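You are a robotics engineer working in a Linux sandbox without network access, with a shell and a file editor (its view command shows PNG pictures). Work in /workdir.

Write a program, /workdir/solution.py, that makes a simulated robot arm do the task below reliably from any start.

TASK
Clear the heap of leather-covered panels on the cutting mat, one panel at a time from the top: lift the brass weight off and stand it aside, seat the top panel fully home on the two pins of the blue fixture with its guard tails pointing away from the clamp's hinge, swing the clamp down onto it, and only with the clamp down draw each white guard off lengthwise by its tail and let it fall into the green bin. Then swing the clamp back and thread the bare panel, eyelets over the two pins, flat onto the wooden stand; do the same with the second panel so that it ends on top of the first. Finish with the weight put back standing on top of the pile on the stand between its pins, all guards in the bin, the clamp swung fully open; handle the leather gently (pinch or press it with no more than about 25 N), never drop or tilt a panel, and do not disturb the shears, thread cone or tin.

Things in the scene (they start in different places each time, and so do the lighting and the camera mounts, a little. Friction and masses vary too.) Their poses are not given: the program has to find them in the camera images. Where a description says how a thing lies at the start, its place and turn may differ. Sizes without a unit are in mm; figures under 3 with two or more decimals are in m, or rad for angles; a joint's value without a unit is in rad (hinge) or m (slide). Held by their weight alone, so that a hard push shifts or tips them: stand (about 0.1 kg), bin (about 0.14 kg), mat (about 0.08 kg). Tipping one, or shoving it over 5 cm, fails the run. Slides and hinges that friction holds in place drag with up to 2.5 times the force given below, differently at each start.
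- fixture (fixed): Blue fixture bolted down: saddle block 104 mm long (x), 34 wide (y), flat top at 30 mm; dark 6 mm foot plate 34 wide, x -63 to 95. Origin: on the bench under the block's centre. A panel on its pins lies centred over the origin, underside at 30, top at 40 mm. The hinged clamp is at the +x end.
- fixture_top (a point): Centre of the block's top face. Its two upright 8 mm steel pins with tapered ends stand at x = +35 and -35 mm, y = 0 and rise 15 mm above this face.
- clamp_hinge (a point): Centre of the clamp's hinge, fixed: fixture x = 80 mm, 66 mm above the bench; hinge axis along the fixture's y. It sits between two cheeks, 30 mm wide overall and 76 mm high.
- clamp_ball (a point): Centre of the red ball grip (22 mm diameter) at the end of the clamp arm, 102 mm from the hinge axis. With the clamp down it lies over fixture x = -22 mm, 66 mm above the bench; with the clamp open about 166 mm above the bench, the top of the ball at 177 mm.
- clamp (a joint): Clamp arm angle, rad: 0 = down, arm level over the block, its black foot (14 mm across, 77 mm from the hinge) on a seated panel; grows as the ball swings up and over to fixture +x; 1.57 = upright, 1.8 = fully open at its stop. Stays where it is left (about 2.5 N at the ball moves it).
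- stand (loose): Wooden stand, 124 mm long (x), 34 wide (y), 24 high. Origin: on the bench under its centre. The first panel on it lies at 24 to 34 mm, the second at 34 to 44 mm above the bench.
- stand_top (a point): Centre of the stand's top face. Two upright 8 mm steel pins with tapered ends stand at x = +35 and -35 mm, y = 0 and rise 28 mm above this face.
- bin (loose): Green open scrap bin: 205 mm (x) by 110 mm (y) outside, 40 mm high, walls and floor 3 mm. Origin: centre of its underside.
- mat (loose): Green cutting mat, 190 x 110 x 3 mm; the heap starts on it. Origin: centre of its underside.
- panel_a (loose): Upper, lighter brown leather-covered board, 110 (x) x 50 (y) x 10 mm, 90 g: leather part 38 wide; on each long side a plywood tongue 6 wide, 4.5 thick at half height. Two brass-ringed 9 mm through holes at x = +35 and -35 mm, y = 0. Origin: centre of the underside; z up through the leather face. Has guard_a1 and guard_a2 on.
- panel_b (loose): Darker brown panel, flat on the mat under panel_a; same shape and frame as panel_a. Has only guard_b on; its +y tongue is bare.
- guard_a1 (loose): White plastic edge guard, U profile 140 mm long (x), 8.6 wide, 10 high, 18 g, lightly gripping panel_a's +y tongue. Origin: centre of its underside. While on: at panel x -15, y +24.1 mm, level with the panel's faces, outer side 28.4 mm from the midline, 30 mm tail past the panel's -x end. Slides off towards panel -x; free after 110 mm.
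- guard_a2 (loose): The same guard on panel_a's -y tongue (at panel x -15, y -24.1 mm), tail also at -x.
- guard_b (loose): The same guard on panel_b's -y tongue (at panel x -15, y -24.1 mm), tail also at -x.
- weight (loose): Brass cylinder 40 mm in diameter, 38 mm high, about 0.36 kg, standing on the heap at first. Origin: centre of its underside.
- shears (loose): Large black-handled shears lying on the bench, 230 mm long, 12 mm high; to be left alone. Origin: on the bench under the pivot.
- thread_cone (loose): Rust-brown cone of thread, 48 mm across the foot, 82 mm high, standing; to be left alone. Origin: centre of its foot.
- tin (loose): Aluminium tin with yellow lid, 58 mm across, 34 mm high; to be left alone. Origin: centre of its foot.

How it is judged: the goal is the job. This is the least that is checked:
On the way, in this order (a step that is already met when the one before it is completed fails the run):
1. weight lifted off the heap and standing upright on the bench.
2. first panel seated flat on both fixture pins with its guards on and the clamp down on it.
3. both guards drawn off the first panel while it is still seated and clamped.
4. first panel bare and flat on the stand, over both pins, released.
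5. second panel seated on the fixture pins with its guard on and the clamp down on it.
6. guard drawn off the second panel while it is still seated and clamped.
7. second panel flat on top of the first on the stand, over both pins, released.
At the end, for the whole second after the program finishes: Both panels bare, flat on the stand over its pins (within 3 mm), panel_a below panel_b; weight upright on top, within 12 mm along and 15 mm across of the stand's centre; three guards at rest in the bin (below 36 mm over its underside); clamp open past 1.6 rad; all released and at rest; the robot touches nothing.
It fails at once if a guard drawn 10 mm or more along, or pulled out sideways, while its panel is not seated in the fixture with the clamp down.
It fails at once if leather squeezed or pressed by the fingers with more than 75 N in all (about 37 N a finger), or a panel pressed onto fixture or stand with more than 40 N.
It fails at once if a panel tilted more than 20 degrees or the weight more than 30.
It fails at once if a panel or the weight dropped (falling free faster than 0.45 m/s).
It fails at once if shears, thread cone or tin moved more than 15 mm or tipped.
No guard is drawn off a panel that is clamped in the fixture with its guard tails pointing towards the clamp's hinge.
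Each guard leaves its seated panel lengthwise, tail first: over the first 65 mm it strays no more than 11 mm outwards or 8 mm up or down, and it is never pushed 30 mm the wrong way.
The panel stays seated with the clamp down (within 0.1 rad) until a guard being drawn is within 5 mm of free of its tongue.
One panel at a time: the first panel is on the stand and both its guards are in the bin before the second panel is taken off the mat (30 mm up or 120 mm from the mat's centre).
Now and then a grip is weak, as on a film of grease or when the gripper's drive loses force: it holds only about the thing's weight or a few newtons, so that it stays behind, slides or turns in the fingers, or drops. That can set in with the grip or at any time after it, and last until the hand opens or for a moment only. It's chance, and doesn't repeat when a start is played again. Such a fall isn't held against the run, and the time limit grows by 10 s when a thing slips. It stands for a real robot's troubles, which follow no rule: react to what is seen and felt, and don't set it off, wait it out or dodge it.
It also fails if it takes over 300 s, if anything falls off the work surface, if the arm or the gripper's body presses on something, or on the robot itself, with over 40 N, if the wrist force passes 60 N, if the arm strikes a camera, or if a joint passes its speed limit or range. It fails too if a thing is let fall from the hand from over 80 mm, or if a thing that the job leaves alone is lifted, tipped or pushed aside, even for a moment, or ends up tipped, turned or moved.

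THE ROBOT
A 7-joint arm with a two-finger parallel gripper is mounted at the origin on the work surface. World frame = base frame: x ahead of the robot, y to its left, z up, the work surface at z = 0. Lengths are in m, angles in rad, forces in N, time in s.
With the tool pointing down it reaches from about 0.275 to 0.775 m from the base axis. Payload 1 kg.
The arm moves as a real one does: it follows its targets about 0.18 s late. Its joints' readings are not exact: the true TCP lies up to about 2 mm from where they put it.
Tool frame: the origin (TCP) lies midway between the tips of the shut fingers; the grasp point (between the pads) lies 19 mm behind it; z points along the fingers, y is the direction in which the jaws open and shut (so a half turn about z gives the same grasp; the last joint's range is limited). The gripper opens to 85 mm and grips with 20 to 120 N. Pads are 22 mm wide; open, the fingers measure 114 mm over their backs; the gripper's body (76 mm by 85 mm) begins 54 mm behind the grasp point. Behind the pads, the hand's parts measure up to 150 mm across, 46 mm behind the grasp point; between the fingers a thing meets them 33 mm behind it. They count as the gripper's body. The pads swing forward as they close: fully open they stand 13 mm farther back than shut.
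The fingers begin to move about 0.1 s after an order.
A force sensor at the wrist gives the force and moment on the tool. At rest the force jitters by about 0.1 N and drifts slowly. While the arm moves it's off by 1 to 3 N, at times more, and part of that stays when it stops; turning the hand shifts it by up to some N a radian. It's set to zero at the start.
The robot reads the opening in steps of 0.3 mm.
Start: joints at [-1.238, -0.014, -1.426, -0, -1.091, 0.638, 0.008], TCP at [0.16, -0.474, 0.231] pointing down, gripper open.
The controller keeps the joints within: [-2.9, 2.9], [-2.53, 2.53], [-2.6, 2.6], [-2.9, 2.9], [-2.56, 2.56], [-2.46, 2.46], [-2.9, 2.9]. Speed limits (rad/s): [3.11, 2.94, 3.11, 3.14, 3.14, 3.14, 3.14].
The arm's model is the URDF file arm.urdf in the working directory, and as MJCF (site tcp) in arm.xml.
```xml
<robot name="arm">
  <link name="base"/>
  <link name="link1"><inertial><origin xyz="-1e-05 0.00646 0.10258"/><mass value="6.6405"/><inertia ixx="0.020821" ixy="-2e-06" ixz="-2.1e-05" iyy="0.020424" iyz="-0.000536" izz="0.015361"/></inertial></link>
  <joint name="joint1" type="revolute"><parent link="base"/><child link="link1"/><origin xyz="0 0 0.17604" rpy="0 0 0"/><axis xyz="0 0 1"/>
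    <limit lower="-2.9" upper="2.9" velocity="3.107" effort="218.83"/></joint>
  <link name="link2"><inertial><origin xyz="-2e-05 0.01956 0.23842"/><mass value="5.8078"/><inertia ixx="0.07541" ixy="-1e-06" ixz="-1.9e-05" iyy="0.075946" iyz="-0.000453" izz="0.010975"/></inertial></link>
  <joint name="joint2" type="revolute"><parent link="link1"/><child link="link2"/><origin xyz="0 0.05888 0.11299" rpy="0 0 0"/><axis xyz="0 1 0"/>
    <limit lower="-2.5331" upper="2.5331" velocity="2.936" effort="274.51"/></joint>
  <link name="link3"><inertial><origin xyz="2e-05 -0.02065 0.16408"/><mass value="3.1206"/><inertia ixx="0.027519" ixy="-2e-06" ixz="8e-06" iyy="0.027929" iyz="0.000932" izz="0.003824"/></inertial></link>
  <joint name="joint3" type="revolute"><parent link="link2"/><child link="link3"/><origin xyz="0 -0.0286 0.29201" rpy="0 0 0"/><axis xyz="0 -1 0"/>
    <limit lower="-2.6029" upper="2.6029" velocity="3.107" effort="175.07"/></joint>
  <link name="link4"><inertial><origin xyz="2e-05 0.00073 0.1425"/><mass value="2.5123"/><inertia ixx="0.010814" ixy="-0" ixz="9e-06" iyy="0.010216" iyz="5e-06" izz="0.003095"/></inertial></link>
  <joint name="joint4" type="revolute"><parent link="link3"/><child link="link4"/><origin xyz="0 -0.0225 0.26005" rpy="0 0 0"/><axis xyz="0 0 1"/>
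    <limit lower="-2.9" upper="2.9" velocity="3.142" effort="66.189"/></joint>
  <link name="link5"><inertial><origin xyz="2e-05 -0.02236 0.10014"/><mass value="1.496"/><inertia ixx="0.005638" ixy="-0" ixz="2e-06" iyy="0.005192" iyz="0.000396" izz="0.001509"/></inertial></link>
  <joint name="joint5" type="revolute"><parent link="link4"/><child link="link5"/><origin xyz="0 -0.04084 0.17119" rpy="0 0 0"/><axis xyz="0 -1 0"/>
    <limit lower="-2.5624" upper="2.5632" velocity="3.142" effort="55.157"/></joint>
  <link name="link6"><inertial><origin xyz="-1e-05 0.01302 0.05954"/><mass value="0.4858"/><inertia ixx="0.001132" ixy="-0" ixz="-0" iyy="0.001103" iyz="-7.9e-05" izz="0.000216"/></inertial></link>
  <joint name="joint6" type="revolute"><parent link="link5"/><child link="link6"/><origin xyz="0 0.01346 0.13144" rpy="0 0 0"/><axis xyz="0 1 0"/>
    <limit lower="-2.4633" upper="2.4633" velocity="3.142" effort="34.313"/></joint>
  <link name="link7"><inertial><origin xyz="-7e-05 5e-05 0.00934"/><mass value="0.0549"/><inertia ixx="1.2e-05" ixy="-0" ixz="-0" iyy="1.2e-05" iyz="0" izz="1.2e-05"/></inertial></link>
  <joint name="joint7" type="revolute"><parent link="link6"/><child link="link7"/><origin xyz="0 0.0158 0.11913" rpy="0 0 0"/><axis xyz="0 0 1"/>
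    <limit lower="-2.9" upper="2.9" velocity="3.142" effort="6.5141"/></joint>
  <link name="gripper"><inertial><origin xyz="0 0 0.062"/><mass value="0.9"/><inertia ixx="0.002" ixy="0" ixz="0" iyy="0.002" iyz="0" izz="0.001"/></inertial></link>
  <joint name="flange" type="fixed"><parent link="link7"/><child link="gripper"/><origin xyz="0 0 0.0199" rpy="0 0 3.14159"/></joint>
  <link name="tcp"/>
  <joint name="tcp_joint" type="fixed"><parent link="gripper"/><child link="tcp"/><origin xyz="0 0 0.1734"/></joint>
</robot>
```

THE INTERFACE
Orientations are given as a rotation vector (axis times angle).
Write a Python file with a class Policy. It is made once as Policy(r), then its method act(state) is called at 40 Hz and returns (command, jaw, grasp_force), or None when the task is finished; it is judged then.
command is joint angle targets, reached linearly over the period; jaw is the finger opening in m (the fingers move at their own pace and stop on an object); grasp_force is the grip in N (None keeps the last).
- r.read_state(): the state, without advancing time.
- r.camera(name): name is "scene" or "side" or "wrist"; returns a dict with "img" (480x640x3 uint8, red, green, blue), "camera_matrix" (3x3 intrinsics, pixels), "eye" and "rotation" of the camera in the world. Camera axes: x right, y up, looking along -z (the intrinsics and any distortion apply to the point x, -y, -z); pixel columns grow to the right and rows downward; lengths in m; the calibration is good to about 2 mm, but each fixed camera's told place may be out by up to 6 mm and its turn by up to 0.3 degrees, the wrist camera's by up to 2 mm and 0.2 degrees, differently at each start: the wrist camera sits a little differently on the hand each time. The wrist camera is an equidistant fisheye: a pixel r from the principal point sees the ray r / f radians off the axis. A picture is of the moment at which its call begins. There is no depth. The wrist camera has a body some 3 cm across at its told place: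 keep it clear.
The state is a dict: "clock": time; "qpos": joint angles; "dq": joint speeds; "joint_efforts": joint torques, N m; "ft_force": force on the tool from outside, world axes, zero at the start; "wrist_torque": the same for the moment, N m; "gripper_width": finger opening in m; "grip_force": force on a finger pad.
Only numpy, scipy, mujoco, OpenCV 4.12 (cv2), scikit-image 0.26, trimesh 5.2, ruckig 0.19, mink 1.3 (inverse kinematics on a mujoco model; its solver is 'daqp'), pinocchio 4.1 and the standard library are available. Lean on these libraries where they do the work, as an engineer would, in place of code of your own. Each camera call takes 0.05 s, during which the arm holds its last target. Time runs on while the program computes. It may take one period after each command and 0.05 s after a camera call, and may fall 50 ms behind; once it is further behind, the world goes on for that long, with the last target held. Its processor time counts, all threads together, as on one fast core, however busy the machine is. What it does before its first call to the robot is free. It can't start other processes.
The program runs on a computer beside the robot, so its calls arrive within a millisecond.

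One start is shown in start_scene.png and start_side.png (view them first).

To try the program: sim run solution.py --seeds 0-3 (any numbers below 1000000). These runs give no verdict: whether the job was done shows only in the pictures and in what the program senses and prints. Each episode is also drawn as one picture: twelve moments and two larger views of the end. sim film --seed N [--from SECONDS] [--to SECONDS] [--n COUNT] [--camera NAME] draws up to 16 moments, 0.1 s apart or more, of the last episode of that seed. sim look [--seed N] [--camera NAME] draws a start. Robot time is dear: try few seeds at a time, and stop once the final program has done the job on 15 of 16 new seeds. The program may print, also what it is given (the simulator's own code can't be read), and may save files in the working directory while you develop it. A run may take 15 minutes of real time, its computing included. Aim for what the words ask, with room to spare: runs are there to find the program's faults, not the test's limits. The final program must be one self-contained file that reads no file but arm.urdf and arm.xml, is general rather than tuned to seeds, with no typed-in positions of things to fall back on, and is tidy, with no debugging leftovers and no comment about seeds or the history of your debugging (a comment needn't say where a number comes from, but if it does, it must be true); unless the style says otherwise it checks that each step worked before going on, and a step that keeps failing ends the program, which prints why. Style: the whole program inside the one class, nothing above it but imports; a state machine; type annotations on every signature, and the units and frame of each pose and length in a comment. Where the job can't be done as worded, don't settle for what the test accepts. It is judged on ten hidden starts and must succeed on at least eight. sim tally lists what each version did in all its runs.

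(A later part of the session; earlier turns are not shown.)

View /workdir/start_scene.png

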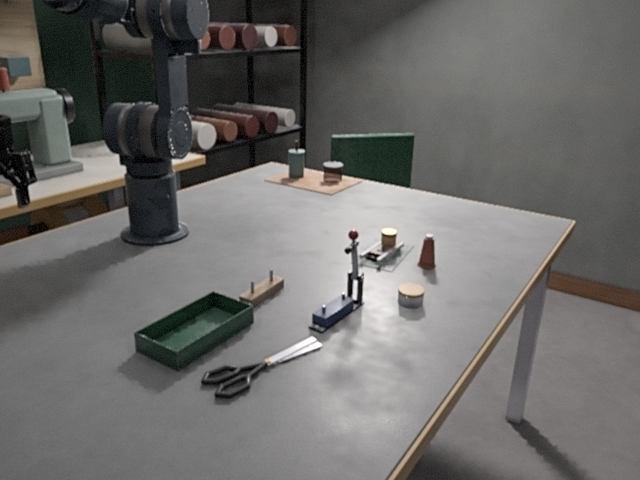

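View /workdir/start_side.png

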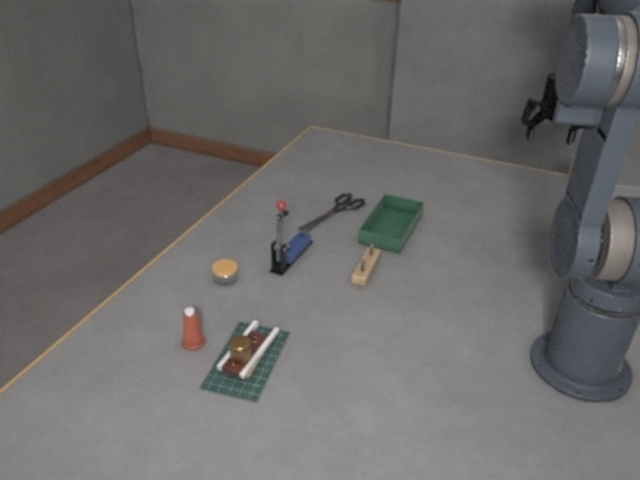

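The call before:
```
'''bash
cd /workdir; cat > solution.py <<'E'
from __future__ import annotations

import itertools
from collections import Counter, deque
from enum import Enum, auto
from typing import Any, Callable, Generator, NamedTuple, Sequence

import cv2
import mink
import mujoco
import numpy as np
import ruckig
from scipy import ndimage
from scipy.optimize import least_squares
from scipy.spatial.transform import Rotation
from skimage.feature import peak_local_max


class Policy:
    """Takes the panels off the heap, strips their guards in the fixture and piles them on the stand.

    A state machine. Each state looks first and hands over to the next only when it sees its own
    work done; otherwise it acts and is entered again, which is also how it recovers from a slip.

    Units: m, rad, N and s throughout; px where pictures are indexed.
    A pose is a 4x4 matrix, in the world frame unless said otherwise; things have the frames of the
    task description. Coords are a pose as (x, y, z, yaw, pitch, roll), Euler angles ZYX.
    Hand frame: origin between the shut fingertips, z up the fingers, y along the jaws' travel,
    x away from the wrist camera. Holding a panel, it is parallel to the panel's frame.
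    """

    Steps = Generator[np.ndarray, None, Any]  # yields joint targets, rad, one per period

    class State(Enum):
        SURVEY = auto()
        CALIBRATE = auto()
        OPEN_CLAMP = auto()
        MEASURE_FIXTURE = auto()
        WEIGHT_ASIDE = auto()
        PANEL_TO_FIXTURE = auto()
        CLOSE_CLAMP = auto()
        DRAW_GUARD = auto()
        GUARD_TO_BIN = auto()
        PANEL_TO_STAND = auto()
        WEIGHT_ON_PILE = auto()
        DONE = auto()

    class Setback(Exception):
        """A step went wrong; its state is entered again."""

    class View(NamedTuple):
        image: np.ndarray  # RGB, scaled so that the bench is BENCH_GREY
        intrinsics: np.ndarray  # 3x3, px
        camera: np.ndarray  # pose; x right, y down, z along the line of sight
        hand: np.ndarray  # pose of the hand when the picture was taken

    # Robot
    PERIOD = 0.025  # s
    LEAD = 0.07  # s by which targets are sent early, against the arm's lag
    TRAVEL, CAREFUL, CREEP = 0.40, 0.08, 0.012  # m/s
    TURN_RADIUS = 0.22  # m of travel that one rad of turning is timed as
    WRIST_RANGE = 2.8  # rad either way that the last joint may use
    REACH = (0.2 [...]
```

            spot[:2, 3] *= np.clip(np.hypot(*spot[:2, 3]), *self.REACH) / np.hypot(*spot[:2, 3])
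            if self.held_width is None and not self._is_clear(self._coords(spot)[None], None):
                spot[2, 3] = max(spot[2, 3], self.OVER_CLAMP)
            return spot

        self.jaw = self.OPEN
        # (x, y, rise), m, hint frame
        for x, y, rise in ((0, 0, 0), (0.03, 0, 0.1), (0.15, 0, 0.1), (0, 0.12, 0.1), (-0.1, 0, 0.1), (0, -0.12, 0.1)):
            thing = hint @ self._pose(x, y)
            for _ in range(3):
                yield from self._go(vantage(thing, rise))
                expected, thing = thing, finder((yield from self._look()), thing)
                if thing is None:
                    break
                turn = Rotation.from_matrix(expected[:3, :3].T @ thing[:3, :3]).as_rotvec()[2]  # rad
                if rise == 0 and self._distance(thing, expected) < 0.016 and abs(turn) < 0.4:
                    return thing
                rise = 0
        raise self.Setback(f"{name} is nowhere to be seen")

    def _see_weight(self) -> Steps:
        self.weight = yield from self._search(self._find_weight, self.weight, self.CAMERA_BACK, "the weight")

    def _see_panel(self) -> Steps:
        self.panel = yield from self._search(self._find_panel, self.panel, -0.003, "the panel")

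    def _see_pile(self) -> Steps:
        """Measures anew where on the stand, which is loose, the next panel is to lie."""
        self.jaw = self.OPEN
        yield from self._go(self.stand @ self._pose(0.02, 0, 0.095))
        view = yield from self._look()
        if self.panels_done == 0:
            self.stand = self._fit_stand(view, height_sigma=1e-4)
            self.pile = self.stand @ self._pose(z=self.STAND_TOP)
            return
        lower = [p for p in self._panels(view, self.pile, ()) if self._distance(p, self.pile) < 0.05]
        if not lower:
            raise self.Setback("the first panel is not on the stand")
        self.pile = self._pose(*self._coords(lower[0])[:4]) @ self._pose(z=self.PANEL_THICKNESS)

    def _see_clamp(self) -> Steps:
        """Measures the clamp's angle from above the ball; the first time, the fixture too."""
        self.jaw = max(self.jaw, 0.052)
        if self.clamp_angle is None:
            self.jaw = self.OPEN
            yield from self._go(self.fixture @ self._pose(0.05, 0, self.OVER_CLAMP))
            view = yield from self._look()
            if not self.fixture_measured:
                self.fixture = self._fit_fixture(view, pins=False)
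            self.clamp_angle = self._find_clamp_angle(view)
        yield from self._go(self.fixture @ self._pose(*self._ball(self.clamp_angle) + (0, 0, 0.034)))
        view = yield from self._look(settle=0.2)
        self.clamp_angle = None  # stays unknown if the ball is not found
        self.clamp_angle = self._find_clamp_angle(view)

    def _see_new_guard_in_bin(self) -> Steps:
        """Returns whether more white shows in the bin than when the last guard was counted."""
        self.jaw = self.OPEN
        yield from self._go(self._nearer_end(self.bin, self.target[3]) @ self._pose(0.01, 0, 0.14))
        view = yield from self._look(settle=0.2)
        self.bin = self._fit_bin(view) 
        cell = 0.001  # m
        floor = self._sample(view, self._grid(self.bin @ self._pose(z=0.012), np.subtract(self.BIN_HALF, 0.004), cell))
        tints = self._tints(floor)
        white = np.sum((tints[self.GREEN] < 0.04) & (floor.min(axis=2) > 0.8 * self.BENCH_GREY)) * cell ** 2  # m^2
        if white - self.white_in_bin < 0.3 * self.GUARD_LENGTH * self.GUARD_WIDTH:
            return False
        self.white_in_bin = white
        return True

    # ------------------------------------------------------------------ finding things in pictures

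    def _read_map(self, views: Sequence[View]) -> None:
        """Joins the views into a map of the bench; places the things and the weight's spot on it."""
        far = self.REACH[1] + 0.08  # m
        points = self._grid(self._pose(far / 2, 0, 0.025), (far / 2, far), self.MAP_CELL)
        radius = np.hypot(points[..., 0], points[..., 1])
        mosaic = np.full(points.shape, self.BENCH_GREY, np.float32)
        busy, offset = np.ones(radius.shape, bool), np.full(radius.shape, np.inf)
        for view in views:
            u, v = np.moveaxis(self._project(view, points), -1, 0)
            away = np.linalg.norm(points[..., :2] - view.camera[:2, 3], axis=-1)  # m from under the camera
            use = (u > 4) & (u < 635) & (v > 4) & (v < self.FINGER_ROW) & (away < offset) & (radius < far)
            mosaic[use], offset[use] = self._sample(view, points)[use], away[use]
            smooth = cv2.GaussianBlur(view.image, (0, 0), 1.0)
            contrast = cv2.morphologyEx(smooth, cv2.MORPH_GRADIENT, np.ones((5, 5), np.uint8))
            busy[use] = self._sample(view._replace(image=contrast), points).max(axis=2)[use] > 22
        tints = self._tints(mosaic)
        busy |= np.abs(tints[:self.DARK]).max(axis=0) > 0.06
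        self.map_points, self.clearance = points, ndimage.distance_transform_edt(~busy) * self.MAP_CELL

        def without(mask: np.ndarray, thing: np.ndarray, half: Sequence[float]) -> np.ndarray:
            local = self._apply(np.linalg.inv(thing), points)[..., :2]
            return mask & ~np.all(np.abs(local) < np.add(half, 0.008), axis=-1)

        green = tints[self.GREEN] > 0.04
        self.bin = self._match(green, self.BIN_HALF, "bin")
        self.heap = self._match(without(green, self.bin, self.BIN_HALF), self.MAT_HALF, "mat")
        wood = (tints[self.WARM] > 0.08) & (tints[self.RED] < 0.15)
        self.stand = self._match(without(wood, self.heap, self.MAT_HALF), self.STAND_HALF, "stand")
        self.cone = self._match(without(tints[self.RED] > 0.15, self.heap, self.MAT_HALF), (0.03, 0.022), "cone")
        block = self._match(tints[self.BLUE] > 0.12, self.FIXTURE_HALF, "fixture")
        # The hinge is at the end where the foot plate is dark farther out
        ends = [block, block @ self._pose(yaw=np.pi)]
        self.fixture = min(ends, key=lambda end: mosaic[~without(np.ones_like(busy), end @ self._pose(0.082), (0.004, 0.006))].mean())
        heading = self._coords(self.fixture)[3]
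        self.stand, self.bin, self.heap = (self._nearer_end(p, heading) for p in (self.stand, self.bin, self.heap))
        self.weight = self.heap @ self._pose(z=self.MAT_TOP + 2 * self.PANEL_THICKNESS)

        way = sum(np.linalg.norm(points[..., :2] - p[:2, 3], axis=-1) ** 2 for p in (self.heap, self.heap, self.stand))
        from_clamp = np.linalg.norm(points[..., :2] - self._apply(self.fixture, np.array(self.HINGE))[:2], axis=-1)
        free = (self.clearance > 0.065) & (radius > self.REACH[0] + 0.04) & (radius < self.REACH[1] - 0.1) & (from_clamp > 0.2)
        if not free.any():
            raise self.Setback("there is no free spot for the weight")
        self.weight_spot = self._pose(*points[free][np.argmin(way[free])][:2], 0.0, heading)

    def _match(self, mask: np.ndarray, half: Sequence[float], name: str) -> np.ndarray:
        """Pose on the bench of the rectangle of half sizes half, m, that best covers the map mask."""
        reach = np.hypot(*half) + 0.02  # m
        patch = self._grid(np.eye(4), (reach, reach), self.MAP_CELL)
        best, pose = 0.3, None
        for yaw in np.arange(0, np.pi, 0.07):
            outside = np.max(np.abs(self._apply(self._pose(yaw=-yaw), patch)[..., :2]) - half, axis=-1)
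            body, rim = outside < 0, (outside > 0.004) & (outside < 0.016)
            score = cv2.filter2D(mask.astype(np.float32), -1, body / body.sum() - 0.3 * rim / rim.sum())
            if score.max() > best:
                best, pose = score.max(), self._pose(*self.map_points.reshape(-1, 3)[score.argmax()][:2], 0.0, yaw)
        if pose is None:
            raise self.Setback(f"the {name} is nowhere to be seen")
        return pose

    def _room(self, pose: np.ndarray) -> float:
        """Distance, m, from pose to the nearest thing that the survey saw on the bench."""
        return float(self.clearance.flat[np.linalg.norm(self.map_points[..., :2] - pose[:2, 3], axis=-1).argmin()])

    def _fit_stand(self, view: View, height_sigma: float) -> np.ndarray:
        """Pose of the bare stand; its height may differ from the bench's by about height_sigma, m."""
        edges = self._block_edges(view, self.stand, self.STAND_HALF, (0.0, self.STAND_TOP), self.WARM)
        pose, _ = self._fit(view, edges, self.stand, (0.02, 0.02, 1e-4, 0.3, 0, 0), (22, 12, 6))
        edges = self._block_edges(view, pose, self.STAND_HALF, (0.0, self.STAND_TOP), self.WARM)
        pose, share = self._fit(view, edges, pose, (0.02, 0.02, height_sigma, 0.3, 0, 0), (4, 2, 2))
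        if share < 0.6:
            raise self.Setback("the stand's outline does not fit the picture")
        return pose

    def _fit_fixture(self, view: View, pins: bool) -> np.ndarray:
        """Pose of the fixture from its block's outline and, if they are in plain view, its pin tips."""
        sigma = (0.02, 0.02, 0, 0.3, 0, 0)
        edges = self._block_edges(view, self.fixture, self.FIXTURE_HALF, (0.006, self.FIXTURE_TOP), self.BLUE)
        pose, share = self._fit(view, edges, self.fixture, sigma, (14, 7, 3, 2))
        if pins:
            tips = [self._circle((x, 0, self.FIXTURE_PIN_TOP), self.PIN_TIP_RADIUS, self.BRIGHT) for x in (-self.PIN_X, self.PIN_X)]
            sides = edges[edges[:, 7] != 0]
            pose, share = self._fit(view, np.vstack([sides, *tips]), pose, sigma, (3, 2, 2))
        if share < 0.45:
            raise self.Setback("the fixture's outline does not fit the picture")
        return pose

    def _fit_bin(self, view: View) -> np.ndarray:
        """Pose of the bin; the last one if its outline does not fit."""
        edges = self._block_edges(view, self.bin, self.BIN_HALF, (0.0, self.BIN_TOP), self.GREEN)
        pose, share = self._fit(view, edges, self.bin, (0.02, 0.02, 0, 0.3, 0, 0), (20, 10, 5, 3))
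        return pose if share > 0.35 else self.bin

    def _find_clamp_angle(self, view: View) -> float:
        """The clamp angle, rad, at which the ball's outline would best enclose red."""
        angles = np.arange(-0.05, self.CLAMP_STOP + 0.05, 0.005)
        centres = self._apply(self.fixture, np.array([self._ball(a) for a in angles]))
        sight = centres - view.camera[:3, 3]
        across = np.cross(sight, self.fixture[:3, 1])
        up = np.cross(sight, across)
        across, up = (a / np.linalg.norm(a, axis=1, keepdims=True) for a in (across, up))
        around = np.linspace(0, 2 * np.pi, 32, endpoint=False)[:, None, None]
        rim = self.BALL_RADIUS * (np.cos(around) * across + np.sin(around) * up)
        red = {k: self._tints(self._sample(view, centres + k * rim))[self.RED].mean(axis=0) for k in (0.5, 0.88, 1.12)}
        score = (red[0.5] + 2 * red[0.88]) / 3 - red[1.12]
        if score.max() < 0.08:
            raise self.Setback("the clamp's ball is nowhere to be seen")
        return float(np.clip(angles[score.argmax()], 0, self.CLAMP_STOP))

    def _find_weight(self, view: View, hint: np.ndarray) -> np.ndarray | None:
        """Pose of the standing weight near the pose hint, turned as the hint is."""
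        cell, yaw = 0.002, self._coords(hint)[3]
        radius = np.linalg.norm(self._grid(np.eye(4), (0.03, 0.03), cell), axis=-1)
        disc, rim = radius < self.WEIGHT_RADIUS, (radius > self.WEIGHT_RADIUS + 0.002) & (radius < 0.028)
        found = []
        for base in (0.0, 0.023, 0.044):  # m: on the bench, the heap, the pile
            points = self._grid(self._pose(*hint[:2, 3], base + self.WEIGHT_HEIGHT), (0.16, 0.16), cell)
            brass = np.clip(self._tints(self._sample(view, points))[self.BRASS], 0, 0.14) / 0.14
            score = cv2.filter2D(brass, -1, disc / disc.sum() - rim / rim.sum())
            found += [(score[i, j], self._pose(*points[i, j, :2], base, yaw))
                      for i, j in peak_local_max(score, 10, 0.4, num_peaks=2)]
        top = self._circle((0, 0, self.WEIGHT_HEIGHT), self.WEIGHT_RADIUS, self.BRASS)
        for _, guess in sorted(found, key=lambda f: -f[0]):
            pose, share = self._fit(view, top, guess, (0.01, 0.01, 0.02, 0, 0, 0), (6, 3, 2))
            if share > 0.5 and -0.012 < pose[2, 3] < 0.056:
                return pose
        return None

    def _find_panel(self, view: View, hint: np.ndarray) -> np.ndarray | None:
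        """Pose of the panel in work, nearest to the pose hint."""
        def is_first_on_stand(pose: np.ndarray) -> bool:
            return self.panels_done > 0 and self._distance(pose, self.pile) < 0.02 and pose[2, 3] < self.pile[2, 3] - 0.005

        found = [p for p in self._panels(view, hint, self.guards_on) if not is_first_on_stand(p)]
        return min(found, key=lambda p: self._distance(p, hint), default=None)

    def _held_panel(self, view: View, held: np.ndarray) -> np.ndarray:
        """Pose of the held panel, hand frame, given the last one known."""
        expected = view.hand @ held
        found = [p for p in self._panels(view, expected, self.guards_on) if self._distance(p, expected) < 0.015]
        if not found:
            raise self.Setback("the panel is not seen in the hand")
        return np.linalg.inv(view.hand) @ found[0]

    def _panels(self, view: View, hint: np.ndarray, guards: Sequence[int]) -> list[np.ndarray]:
        """Poses of the panels around the pose hint that have guards on just those sides."""
        cell, eye = 0.0008, view.camera[:3, 3]
        points = self._grid(self._pose(*hint[:2, 3], hint[2, 3] + self.PANEL_THICKNESS), (0.14, 0.14), cell)
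        image = self._sample(view, points)
        tints, light = self._tints(image), np.log(image[..., 1] + 10)
        radius = np.linalg.norm(self._grid(np.eye(4), (0.012, 0.012), cell), axis=-1)
        ring, around = (radius > 0.0042) & (radius < 0.0062), (radius > 0.0075) & (radius < 0.011)
        contrast = ring / ring.sum() - around / around.sum()
        score = cv2.filter2D(light + 4 * tints[self.BRASS], -1, contrast)
        score[cv2.filter2D(tints[self.RED] - tints[self.BRASS], -1, around / around.sum()) < 0.025] = 0
        eyelets = [points[i, j] for i, j in peak_local_max(score, 10, 0.2, num_peaks=6)]

        found = []
        for a, b in itertools.combinations(eyelets, 2):
            scale = 2 * self.PIN_X / np.linalg.norm(b - a)  # true over assumed distance from the camera
            if not 0.72 < scale < 1.35:
                continue
            top = eye + ((a + b) / 2 - eye) * scale  # m, world frame
            pose = self._pose(*top - (0, 0, self.PANEL_THICKNESS), np.arctan2(*(b - a)[1::-1]))
            pose = self._nearer_end(pose, self._coords(hint)[3])
            if guards:
                pose = max(pose, pose @ self._pose(yaw=np.pi), key=lambda p: self._tail_contrast(view, p, guards))
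            pose, share = self._fit(view, self._panel_edges(guards), pose, (0.01, 0.01, 0.01, 0.2, 0.2, 0), (5, 3, 2, 2))
            if share > 0.55 and set(self._guarded_sides(view, pose)) == set(guards):
                found.append(pose)
        return found

    def _guarded_sides(self, view: View, panel: np.ndarray) -> list[int]:
        """Signs of the y sides of the panel at that pose that show white plastic instead of plywood."""
        def is_white(side: int) -> bool:
            strip = self._grid(panel @ self._pose(0, side * 0.0225, 0.009), (0.045, 0.001), 0.001)
            return np.median(self._tints(self._sample(view, strip))[self.WARM]) < 0.055

        return [side for side in (1, -1) if is_white(side)]

    def _tail_contrast(self, view: View, panel: np.ndarray, guards: Sequence[int]) -> float:
        """How much brighter than its flanks it is where the panel at that pose would have its tails."""
        xs = np.linspace(self.TAIL_X + 0.005, -self.PANEL_HALF_LENGTH - 0.005, 12)
        return float(np.mean([self._ridge(view, panel, side, xs) for side in guards]))

    def _ridge(self, view: View, panel: np.ndarray, side: int, xs: np.ndarray) -> np.ndarray:
        """Log brightness of a guard's track over its flanks', at xs, m, in the frame of the pose panel."""
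        ys = side * self.GUARD_Y + np.array([-0.0015, 0, 0.0015, -0.011, 0.011])
        points = np.stack(np.broadcast_arrays(xs[None], ys[:, None], self.PANEL_THICKNESS), axis=-1)
        light = np.log(self._sample(view, self._apply(panel, points)).min(axis=2) + 10)
        return light[:3].mean(axis=0) - light[3:].mean(axis=0)

    def _find_tail(self, view: View, side: int) -> float | None:
        """Where the guard on that side of the seated panel ends: x, m, panel frame. None if it is off."""
        step = 0.001  # m
        xs = np.arange(-self.PANEL_HALF_LENGTH - self.GUARD_LENGTH - 0.01, -self.PANEL_HALF_LENGTH - 0.002, step)
        white = self._ridge(view, self.panel, side, xs) > 0.2
        # The start of the stretch, ending at the panel, that is most consistently white
        votes = np.cumsum(np.where(white, 1, -2)[::-1])[::-1]
        return float(xs[votes.argmax()]) if votes.max() * step > 0.015 else None

    def _find_loose_guard(self, view: View, hint: np.ndarray) -> np.ndarray | None:
        """Pose of a guard lying outside the bin, nearest to the pose hint."""
        cell = 0.001  # m
        points = self._grid(self._pose(*hint[:2, 3], 0.009), (0.2, 0.2), cell)
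        light = np.log(self._sample(view, points).min(axis=2) + 10)
        ridge = cv2.morphologyEx(light, cv2.MORPH_TOPHAT, cv2.getStructuringElement(cv2.MORPH_ELLIPSE, (19, 19)))
        mask = ((ridge > 0.2) & (light > np.log(1.15 * self.BENCH_GREY))).astype(np.uint8)
        mask = cv2.morphologyEx(mask, cv2.MORPH_OPEN, np.ones((4, 4), np.uint8))
        found = []
        for contour in cv2.findContours(mask, cv2.RETR_EXTERNAL, cv2.CHAIN_APPROX_NONE)[0]:
            outline = points[contour[:, 0, 1], contour[:, 0, 0], :2].astype(np.float32)
            centre, size, degrees = cv2.minAreaRect(outline)
            pose = self._pose(*centre, 0.0, np.radians(degrees + 90 * (size[1] > size[0])))
            in_bin = np.all(np.abs((np.linalg.inv(self.bin) @ pose)[:2, 3]) < self.BIN_HALF)
            if abs(max(size) - self.GUARD_LENGTH) < 0.025 and min(size) < 0.018 and not in_bin:
                found.append(self._nearer_end(pose, self._coords(self.fixture)[3]))
        return min(found, key=lambda p: self._distance(p, hint), default=None)

    # ------------------------------------------------------------------ fitting outlines
    # Edges are rows of: a point, m, the edge's direction there and the direction out of the surface,
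    # all in the thing's frame, and the index of the tint that is stronger inside than outside.

    def _fit(self, view: View, edges: np.ndarray, guess: np.ndarray, sigma: Sequence[float],
             reaches: Sequence[float]) -> tuple[np.ndarray, float]:
        """Fits edges to the picture; returns the thing's pose and the share of edge points that agree.

        sigma: how far each coord may be from the pose guess, m and rad, its frame; 0 locks it.
        reaches: how far edges are looked for in each round, px.
        """
        free = np.flatnonzero(sigma)
        spread = np.array(sigma)[free]

        def posed(change: np.ndarray) -> np.ndarray:
            coords = np.zeros(6)
            coords[free] = change
            return guess @ self._pose(*coords)

        def misfit(change: np.ndarray, points: np.ndarray, seen: np.ndarray, normal: np.ndarray) -> np.ndarray:
            gaps = np.sum((self._project(view, self._apply(posed(change), points)) - seen) * normal, axis=1)
            return np.concatenate([gaps, 0.5 * change / spread])

        change = np.zeros(len(free))
        for reach in reaches:
            seen, normal, ok = self._snap_edges(view, edges, posed(change), reach)
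            result = least_squares(misfit, change, args=(edges[ok, :3], seen[ok], normal[ok]), loss="cauchy",
                                   f_scale=reach / 4, x_scale=spread, max_nfev=10)
            change = result.x
        return posed(change), float(np.sum(np.abs(result.fun[:ok.sum()]) < 1.0) / len(edges))

    def _snap_edges(self, view: View, edges: np.ndarray, pose: np.ndarray,
                    reach: float) -> tuple[np.ndarray, np.ndarray, np.ndarray]:
        """For edges of a thing at pose: nearest edge pixels within reach, px, their normals, which were found."""
        def pixels(offset: np.ndarray | float) -> np.ndarray:
            return self._project(view, self._apply(pose, edges[:, :3] + 1e-4 * offset))

        start = pixels(0.0)
        along = pixels(edges[:, 3:6]) - start
        along /= np.linalg.norm(along, axis=1, keepdims=True)
        normal = along[:, ::-1] * (1, -1)
        normal *= np.sign(np.sum((pixels(edges[:, 6:9]) - start) * normal, axis=1, keepdims=True))
        steps = np.arange(-reach - 4, reach + 4.01, 0.25)  # px
        lines = start[:, None] + steps[:, None] * normal[:, None]
        colours = np.mean([cv2.remap(view.image, (lines + k * along[:, None]).astype(np.float32), None, cv2.INTER_LINEAR)
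                           for k in (-1, 0, 1)], axis=0)
        tint = self._tints(colours)[edges[:, 9].astype(int), np.arange(len(edges))]
        fall = -4 * ndimage.gaussian_filter1d(tint, 3, axis=1, order=1) * (np.abs(steps) <= reach)  # per px
        # The tint picks the edge; the steepest change of colour next to it places it without bias
        steep = np.linalg.norm(ndimage.gaussian_filter1d(colours, 2, axis=1, order=1), axis=2)
        steep *= np.abs(steps - steps[fall.argmax(axis=1)][:, None]) <= 2
        return start + steps[steep.argmax(axis=1)][:, None] * normal, normal, fall.max(axis=1) > 0.012

    def _block_edges(self, view: View, pose: np.ndarray, half: Sequence[float], heights: Sequence[float],
                     tint: int) -> np.ndarray:
        """Outline of a block at pose with half sizes half, m, and its bottom and top at heights, m."""
        eye, bevel = np.linalg.solve(pose, view.camera)[:3, 3], 0.0008  # m, block frame
        edges = []
        for axis, sign in itertools.product((0, 1), (-1, 1)):
            out, span = sign * np.eye(3)[axis], (half[1 - axis] - 0.002) * np.eye(3)[1 - axis]
            z = heights[0] + bevel if eye @ out > half[axis] else heights[1] - bevel
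            middle = out * half[axis] + (0, 0, z)
            edges.append(self._line(middle - span, middle + span, out, tint))
        return np.vstack(edges)

    def _panel_edges(self, guards: Sequence[int]) -> np.ndarray:
        """The eyelets and the long sides of the leather of a panel with guards on those sides."""
        z = self.PANEL_THICKNESS
        edges = [self._circle((x, 0, z), self.EYELET_RADIUS, self.BRIGHT) for x in (-self.PIN_X, self.PIN_X)]
        for side in (1, -1):
            y = side * (self.GUARD_Y - self.GUARD_WIDTH / 2 if side in guards else self.LEATHER_Y)
            edges.append(self._line(np.array((-0.05, y, z)), np.array((0.05, y, z)), np.array((0, side, 0)), self.DARK))
        return np.vstack(edges)

    @staticmethod
    def _line(start: np.ndarray, end: np.ndarray, out: np.ndarray, tint: int) -> np.ndarray:
        """Edges from start to end, m, facing out; all in the thing's frame."""
        rest = np.concatenate([(end - start) / np.linalg.norm(end - start), out, [tint]])
        return np.hstack([np.linspace(start, end, 28), np.tile(rest, (28, 1))])

    @staticmethod
    def _circle(centre: Sequence[float], radius: float, tint: int) -> np.ndarray:
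        """Edges of a level disc at centre with radius, m, in the thing's frame."""
        angle = np.linspace(0, 2 * np.pi, 32, endpoint=False)
        out = np.column_stack([np.cos(angle), np.sin(angle), 0 * angle])
        return np.column_stack([centre + radius * out, np.cross(out, (0, 0, 1)), out, np.full(32, tint)])

    @staticmethod
    def _tints(rgb: np.ndarray) -> np.ndarray:
        """Stack of the BLUE ... BRIGHT measures of colours; the first five hardly change with shade."""
        r, g, b = np.moveaxis(rgb, -1, 0)
        warm, red, bright = (r - b) / (r + b + 20), (r - g) / (r + g + 20), (r + g) / 500
        return np.stack([-warm, warm, (g - b) / (g + b + 20), red, -red, -bright, bright])

    def _sample(self, view: View, points: np.ndarray) -> np.ndarray:
        """Colours at a two-dimensional array of points, m, world frame."""
        return cv2.remap(view.image, self._project(view, points).astype(np.float32), None, cv2.INTER_LINEAR)

    @staticmethod
    def _project(view: View, points: np.ndarray) -> np.ndarray:
        """Pixels of points, m, world frame, in the equidistant fisheye."""
        local = (points - view.camera[:3, 3]) @ view.camera[:3, :3]
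        off_axis = np.hypot(local[..., 0], local[..., 1]) + 1e-12
        rays = local[..., :2] * (np.arctan2(off_axis, local[..., 2]) / off_axis)[..., None]
        return rays * np.diag(view.intrinsics)[:2] + view.intrinsics[:2, 2]

    # ------------------------------------------------------------------ moving

    def _go(self, goal: np.ndarray, load: Sequence[Sequence[float]] | None = None, height: float = HOVER) -> Steps:
        """Moves the hand to the pose goal: up, across at no less than height, m, and down.

        It passes the clamp and the cone with the box load, hand frame, on the base's side or overhead.
        """
        start, end = self.target, self._within_wrist_range(self._coords(goal))
        if np.linalg.norm(end[:2] - start[:2]) < 0.02 and abs(end[3] - start[3]) < 0.4:
            yield from self._move([goal])
            return
        to_fixture = np.linalg.inv(self.fixture)
        lane = np.copysign(0.105, to_fixture[1, 3])  # m, fixture frame y
        beside = [self._apply(self.fixture, np.array((self._apply(to_fixture, p[:3])[0], lane, 0)))[:2] for p in (start, end)]
        low = max(height, min(start[2], end[2]))
        high = max(low, self.OVER_CLAMP)
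        detours = ([beside[1]], [beside[0]], beside) if load else ()
        for level, stops in [(low, []), *((low, d) for d in detours), (high, [])]:
            places = np.array([start[:2], *stops, end[:2]])
            done = np.cumsum(np.r_[0, np.linalg.norm(np.diff(places, axis=0), axis=1) + 1e-6])
            across = np.linspace(start, end, 2)[0] + np.outer(done / done[-1], end - start)
            across[:, :2], across[:, 2] = places, level
            across[0, 2], across[-1, 2] = max(level, start[2]), max(level, end[2])
            if self._is_clear(np.vstack([np.linspace(a, b, 30) for a, b in itertools.pairwise(across)]), load):
                break
        yield from self._move([self._pose(*c) for c in (*across, end)])

    def _is_clear(self, coords: np.ndarray, load: Sequence[Sequence[float]] | None) -> bool:
        """Whether the hand, with the box load, is clear of the clamp and the cone at each row of coords."""
        angles = np.linspace(0, self.CLAMP_STOP, 10) if self.clamp_angle is None else [self.clamp_angle]
        # Balls: (x, y, z, radius), m; the arm's in its own frame, level and about the hinge
        arm = np.array([(-0.102, 0, 0, 0.011), (-0.077, 0, -0.019, 0.008), (-0.077, 0, 0.008, 0.009), (-0.04, 0, 0, 0.008),
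                        (0, 0.008, 0.003, 0.011), (0, -0.008, 0.003, 0.011)])
        frames = [self.fixture @ self._pose(*self.HINGE, pitch=a) for a in angles]
        centres = np.vstack([*(self._apply(f, arm[:, :3]) for f in frames), self.cone[:3, 3] + (0, 0, self.CONE_HEIGHT - 0.035)])
        radii = np.r_[np.tile(arm[:, 3], len(frames)), 0.035]
        local = np.einsum("nij,nki->nkj", Rotation.from_euler("ZYX", coords[:, 3:]).as_matrix(), centres - coords[:, None, :3])
        boxes = (*self.HAND_BOXES, load) if load else self.HAND_BOXES
        return all(np.all(np.linalg.norm(local - np.clip(local, *box), axis=2) > radii + 0.006) for box in boxes)

    def _rise(self, height: float, speed: float = TRAVEL) -> Steps:
        """Moves the hand straight up to height, m, above the bench at speed, m/s."""
        yield from self._move([self._pose(z=max(height - self.target[2], 0)) @ self._pose(*self.target)], speed)

    def _touch_down(self, floor: float, force: float = 3.5, speed: float = CREEP, soft: np.ndarray | None = None) -> Steps:
        """Lowers the hand at speed, m/s, until it meets force, N. False if it got to the height floor, m."""
        goal = self._pose(z=min(floor - self.target[2], 0)) @ self._pose(*self.target)
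        touched = not (yield from self._follow(self._path([goal], speed), soft, force, along=np.eye(3)[2]))
        yield from self._wait(0.15)
        return touched

    def _move(self, poses: Sequence[np.ndarray], speed: float = TRAVEL, soft: np.ndarray | None = None,
              limit: float = BUMP, expected: bool = False) -> Steps:
        """Moves the hand through poses at speed, m/s; soft and limit as for _follow.

        Being stopped on the way is a setback unless it is expected.
        """
        if not (yield from self._follow(self._path(poses, speed), soft, limit)) and not expected:
            raise self.Setback("the hand met something")

    def _path(self, poses: Sequence[np.ndarray], speed: float) -> np.ndarray:
        """Coords, one row per period, of straight moves through poses at speed, m/s, corners rounded."""
        steps, here = np.zeros((1, 6)), self.target
        for pose in poses:
            leg = self._within_wrist_range(self._coords(pose)) - here
            length = max(np.linalg.norm(leg[:3]), self.TURN_RADIUS * np.linalg.norm(leg[3:]))  # m
            if length < 1e-5:
                continue
            leg_steps = np.outer(np.diff(self._timing(length, speed), prepend=0), leg)
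            overlap = min(9, len(steps) // 2, len(leg_steps) // 2)  # periods
            steps = np.vstack([steps, np.zeros((len(leg_steps) - overlap, 6))])
            steps[-len(leg_steps):] += leg_steps
            here = here + leg
        return self.target + np.cumsum(steps, axis=0)

    def _timing(self, length: float, speed: float) -> np.ndarray:
        """Share done, per period, of a smooth move of length, m, at speed, m/s."""
        move, trajectory = ruckig.InputParameter(1), ruckig.Trajectory(1)
        move.current_position, move.target_position = [0.0], [max(length, 1e-6)]
        move.max_velocity, move.max_acceleration, move.max_jerk = [speed], [1.2], [9.0]
        ruckig.Ruckig(1).calculate(move, trajectory)
        times = np.arange(1, np.ceil(trajectory.duration / self.PERIOD) + 1) * self.PERIOD
        return np.array([trajectory.at_time(t)[0][0] for t in times]) / move.target_position[0]

    def _follow(self, path: np.ndarray, soft: np.ndarray | None, limit: float, rest: np.ndarray | None = None,
                along: np.ndarray | None = None) -> Steps:
        """Leads the hand along path, coords per period. Returns False if a force over limit, N, stopped it.

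        soft: unit directions, world frame, in which the hand gives way; one set, or one per period.
        rest: the force, N, world frame, that counts as none; by default the present one.
        along: the one direction, world frame, in which the limit applies; BUMP holds for the others.
        """
        rest = np.mean(self.forces, axis=0) if rest is None else rest
        lead = np.diff(path, axis=0, append=path[-1:]) * self.LEAD / self.PERIOD
        given = np.zeros(6)
        for i, coords in enumerate(path):
            load = (self.forces[-1] + self.forces[max(len(self.forces) - 2, 0)]) / 2 - rest
            size = np.linalg.norm(load)
            if size > limit if along is None else load @ along > limit or size > self.BUMP:
                # Keep only as much of the push as the arm's lag had already built up
                behind = self.target[:3] - self._hand()[:3, 3]
                self.target[:3] -= behind * max(1 - 0.0006 / (np.linalg.norm(behind) + 1e-9), 0)
                yield self._joints(self.target)
                return False
            if soft is not None:
                axes = soft[i] if soft.ndim == 3 else soft
                side = axes @ load
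                given[:3] += (side - np.clip(side, -self.YIELD_BAND, self.YIELD_BAND)) @ axes * self.YIELD_RATE * self.PERIOD
            self.target = coords + given
            yield self._joints(self.target + lead[i])
            self._check_grip()
        return True

    def _wait(self, duration: float) -> Steps:
        """Holds the target for duration, s."""
        for _ in range(round(duration / self.PERIOD)):
            yield self._joints(self.target)
            self._check_grip()

    def _await_jaws(self) -> Steps:
        """Waits, for a second at most, until empty jaws have the opening ordered."""
        for _ in range(40):
            if self.held_width is not None or abs(self.sensed["gripper_width"] - self.jaw) < 0.002:
                return
            yield self._joints(self.target)

    def _check_grip(self) -> None:
        """Raises a setback when the jaws close on where the held thing was."""
        if self.held_width is not None and self.sensed["gripper_width"] < self.held_width - 0.003:
            self.held_width, self.jaw = None, self.held_width
            raise self.Setback("the grip was lost")

    def _joints(self, coords: np.ndarray) -> np.ndarray:
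        """Joint angles, rad, that put the hand at coords."""
        self.reach_task.set_target(mink.SE3.from_matrix(self._pose(*coords) @ np.linalg.inv(self.hand_in_tcp)))
        for _ in range(2):
            change = mink.solve_ik(self.commanded, [self.reach_task, self.posture_task], 1.0, "daqp",
                                   damping=1e-6, limits=self.joint_limits)
            self.commanded.integrate_inplace(change, 1.0)
        return self.commanded.q

    def _hand(self) -> np.ndarray:
        """Pose of the hand as the joints read."""
        self.measured.update(np.array(self.sensed["qpos"]))
        return self.measured.get_transform_frame_to_world("tcp", "site").as_matrix() @ self.hand_in_tcp

    def _within_wrist_range(self, coords: np.ndarray) -> np.ndarray:
        """The hand's coords with the yaw unwrapped, and if need be cut, to what the last joint allows."""
        neutral = np.arctan2(coords[1], coords[0]) + np.pi  # rad, the yaw with the last joint at zero
        turn = np.clip((coords[3] - neutral + np.pi) % (2 * np.pi) - np.pi, -self.WRIST_RANGE, self.WRIST_RANGE)
        return np.r_[coords[:3], neutral + turn, coords[4:]]

    # ------------------------------------------------------------------ geometry

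    def _ball(self, angle: float) -> np.ndarray:
        """Centre of the ball, m, fixture frame, at the clamp angle, rad."""
        return self.HINGE + self.CLAMP_ARM * np.array((-np.cos(angle), 0, np.sin(angle)))

    def _is_home(self, panel: np.ndarray, seat: np.ndarray) -> bool:
        """Whether both eyelets of the panel at that pose are down on the pins of the pose seat."""
        eyelets = np.array([(-self.PIN_X, 0, 0), (self.PIN_X, 0, 0)])  # m, panel frame
        return bool(np.all(np.abs(self._apply(panel, eyelets) - self._apply(seat, eyelets)) < 0.003))

    def _nearer_end(self, pose: np.ndarray, yaw: float) -> np.ndarray:
        """The pose or its half turn about z, whichever heads nearer to yaw, rad, world frame."""
        return pose if pose[:2, 0] @ (np.cos(yaw), np.sin(yaw)) >= 0 else pose @ self._pose(yaw=np.pi)

    def _grid(self, pose: np.ndarray, half: Sequence[float], cell: float) -> np.ndarray:
        """Points, m, world frame, cell, m, apart, on the x-y plane of pose out to the half sizes half, m."""
        x, y = np.meshgrid(*(np.arange(-round(h / cell), round(h / cell) + 1) * cell for h in half), indexing="ij")
        return self._apply(pose, np.stack([x, y, np.zeros_like(x)], axis=-1))

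    @staticmethod
    def _distance(a: np.ndarray, b: np.ndarray) -> float:
        """Distance, m, between two poses as seen from above."""
        return float(np.linalg.norm(a[:2, 3] - b[:2, 3]))

    @staticmethod
    def _apply(pose: np.ndarray, points: np.ndarray) -> np.ndarray:
        """Points, m, taken from the pose's own frame into the frame it is given in."""
        return points @ pose[:3, :3].T + pose[:3, 3]

    @staticmethod
    def _pose(x: float = 0.0, y: float = 0.0, z: float = 0.0,
              yaw: float = 0.0, pitch: float = 0.0, roll: float = 0.0) -> np.ndarray:
        """The pose with these coords, m and rad, in the same frame."""
        pose = np.eye(4)
        pose[:3, :3], pose[:3, 3] = Rotation.from_euler("ZYX", (yaw, pitch, roll)).as_matrix(), (x, y, z)
        return pose

    @staticmethod
    def _coords(pose: np.ndarray) -> np.ndarray:
        """The coords, m and rad, of the pose, in the same frame."""
        return np.concatenate([pose[:3, 3], Rotation.from_matrix(pose[:3, :3]).as_euler("ZYX")])
E
cat > dev/off.py <<'E'
import sys; sys.path.insert(0,'/workdir')
import numpy as np, pickle, glob, cv2, time
from solution import Policy
from scipy.spatial.transform import Rotation as R
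np.set_printoptions(suppress=True,precision=2,linewidth=160)
def mm(T):
    if T is None: return None
    c=Policy._coords(T); return np.r_[c[:3]*1e3,np.degrees(c[3:])]
def oldview(l):
    img=l['img'].astype('f4'); s=img[:280:6,::6].reshape(-1,3); img*=120/np.median(s[np.ptp(s,axis=1)<.15*s.max(1)],axis=0)
    C=np.eye(4); C[:3,:3]=R.from_rotvec(l['rotation']).as_matrix()*[1,-1,-1]; C[:3,3]=l['eye']
    H=np.eye(4); H[:3,:3]=l['R']@np.diag([-1,1,-1]); H[:3,3]=l['p']
    return Policy.View(img,l['camera_matrix'],C,H)
E
cat > dev/t1.py <<'E'
from off import *
for f in sorted(glob.glob('data/p2*')):
    log,_=pickle.load(open(f,'rb')); P=Policy(None); V=lambda n:[oldview(l) for l in log if l['name']==n]
    t=time.process_time(); P._read_map(V('survey')); print(f,time.process_time()-t)
    for n in 'fixture stand bin heap cone weight_spot'.split(): print(' ',n,mm(getattr(P,n)))
    for v in V('stand'): print(' stand',mm(P._fit_stand(v,.005)))
    for v in V('fix'):
        P.fixture=P._fit_fixture(v,False); print(' fix',mm(P.fixture))
        try: print('    ',mm(P._fit_fixture(v,True))); print(P._find_clamp_angle(v))
        except P.Setback as e: print(e)
    v=V('heap')[0]; t=time.process_time(); print(' weight',mm(P._find_weight(v,P.weight)),time.process_time()-t)
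    t=time.process_time(); print(' panel',mm(P._find_panel(v,P.heap@P._pose(z=.013))),time.process_time()-t)
E
OMP_NUM_THREADS=1 python dev/t1.py
```

```text
data/p2_641_59.pkl 1.977880966
  fixture [640.    60.     0.    96.26   0.     0.  ]
  stand [504.     8.     0.    88.24   0.     0.  ]
  bin [ 336.   -292.      0.     84.22    0.      0.  ]
  heap [440.   276.     0.    84.22   0.     0.  ]
  cone [732.   316.     0.   160.43   0.     0.  ]
  weight_spot [424.    92.     0.    96.26   0.     0.  ]
 stand [503.6    7.89  -0.4   87.93   0.     0.  ]
 stand [502.54   7.57   0.09  88.02   0.     0.  ]
 fix [641.28  57.09   0.    96.88   0.     0.  ]
     [641.23  57.28   0.    96.81   0.     0.  ]
1.2049999999999994
 fix [641.19  57.63   0.    96.95   0.     0.  ]
     [641.13  57.67   0.    96.9    0.     0.  ]
the clamp's ball is nowhere to be seen
 weight [433.48 281.62  19.7   84.22   0.     0.  ] 0.05585760900000025
 panel None 0.38155160499999985
data/p2_648_40.pkl 2.050588593
  fixture [648.    36.     0.    84.22   0.     0.  ]
  stand [508.    36.     0.    88.24   0.     0.  ]
  bin [ 512.   -228.      0.     96.26    0.      0.  ]
  heap [484.  288.    0.   76.2   0.    0. ]
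  cone [736.   236.     0.     8.02   0.     0.  ]
  weight_spot [432.   128.     0.    84.22   0.     0.  ]
 stand [505.87  34.04   0.39  87.26   0.     0.  ]
 stand [507.04  34.6    1.05  87.15   0.     0.  ]
 fix [648.    36.29   0.    87.52   0.     0.  ]
     [647.48  36.15   0.    87.11   0.     0.  ]
1.669999999999999
 fix [647.44  37.54   0.    86.29   0.     0.  ]
     [647.17  36.97   0.    87.32   0.     0.  ]
the clamp's ball is nowhere to be seen
 weight [474.09 278.53  17.13  76.2    0.     0.  ] 0.051221184000000086
 panel [479.69 284.99  15.02  71.28   0.14   0.  ] 0.4336346439999996
data/p2_657_-37.pkl 2.1752071219999998
  fixture [656.   -40.     0.    84.22   0.     0.  ]
  stand [ 496.   -304.      0.     96.26    0.      0.  ]
  bin [540.    40.     0.    88.24   0.     0.  ]
  heap [512.   308.     0.   108.29   0.     0.  ]
  cone [696.   208.     0.     8.02   0.     0.  ]
  weight_spot [420.   104.     0.    84.22   0.     0.  ]
 stand [ 494.75 -304.63   -0.72   96.33    0.      0.  ]
 stand [ 494.01 -304.48    0.27   96.15    0.      0.  ]
 fix [657.53 -39.47   0.    84.09   0.     0.  ]
     [657.54 -39.36   0.    83.93   0.     0.  ]
0.6649999999999996
 fix [657.16 -38.58   0.    84.     0.     0.  ]
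     [657.13 -38.91   0.    84.02   0.     0.  ]
0.6649999999999996
 weight [512.63 296.34  21.22 108.29   0.     0.  ] 0.06487800699999902
 panel None 0.10475878499999958
data/p2_671_110.pkl 2.191633875000001
  fixture [672.   112.     0.    84.22   0.     0.  ]
  stand [484.    72.     0.    84.22   0.     0.  ]
  bin [ 464.   -172.      0.     88.24    0.      0.  ]
  heap [572.   344.     0.    88.24   0.     0.  ]
  cone [696.   280.     0.    32.09   0.     0.  ]
  weight_spot [468.   204.     0.    84.22   0.     0.  ]
 stand [485.18  71.78  -0.91  82.34   0.     0.  ]
 stand [486.93  75.61  -1.09  82.33   0.     0.  ]
 fix [674.83 111.63   0.    85.43   0.     0.  ]
     [674.94 111.69   0.    85.22   0.     0.  ]
1.6249999999999991
 fix [675.01 112.     0.    85.32   0.     0.  ]
     [675.17 111.8    0.    85.1    0.     0.  ]
the clamp's ball is nowhere to be seen
 weight [582.19 349.41  18.67  88.24   0.     0.  ] 0.07345748600000057
 panel [579.13 355.25  13.16  96.73   0.35  -0.  ] 0.3994368529999992
```

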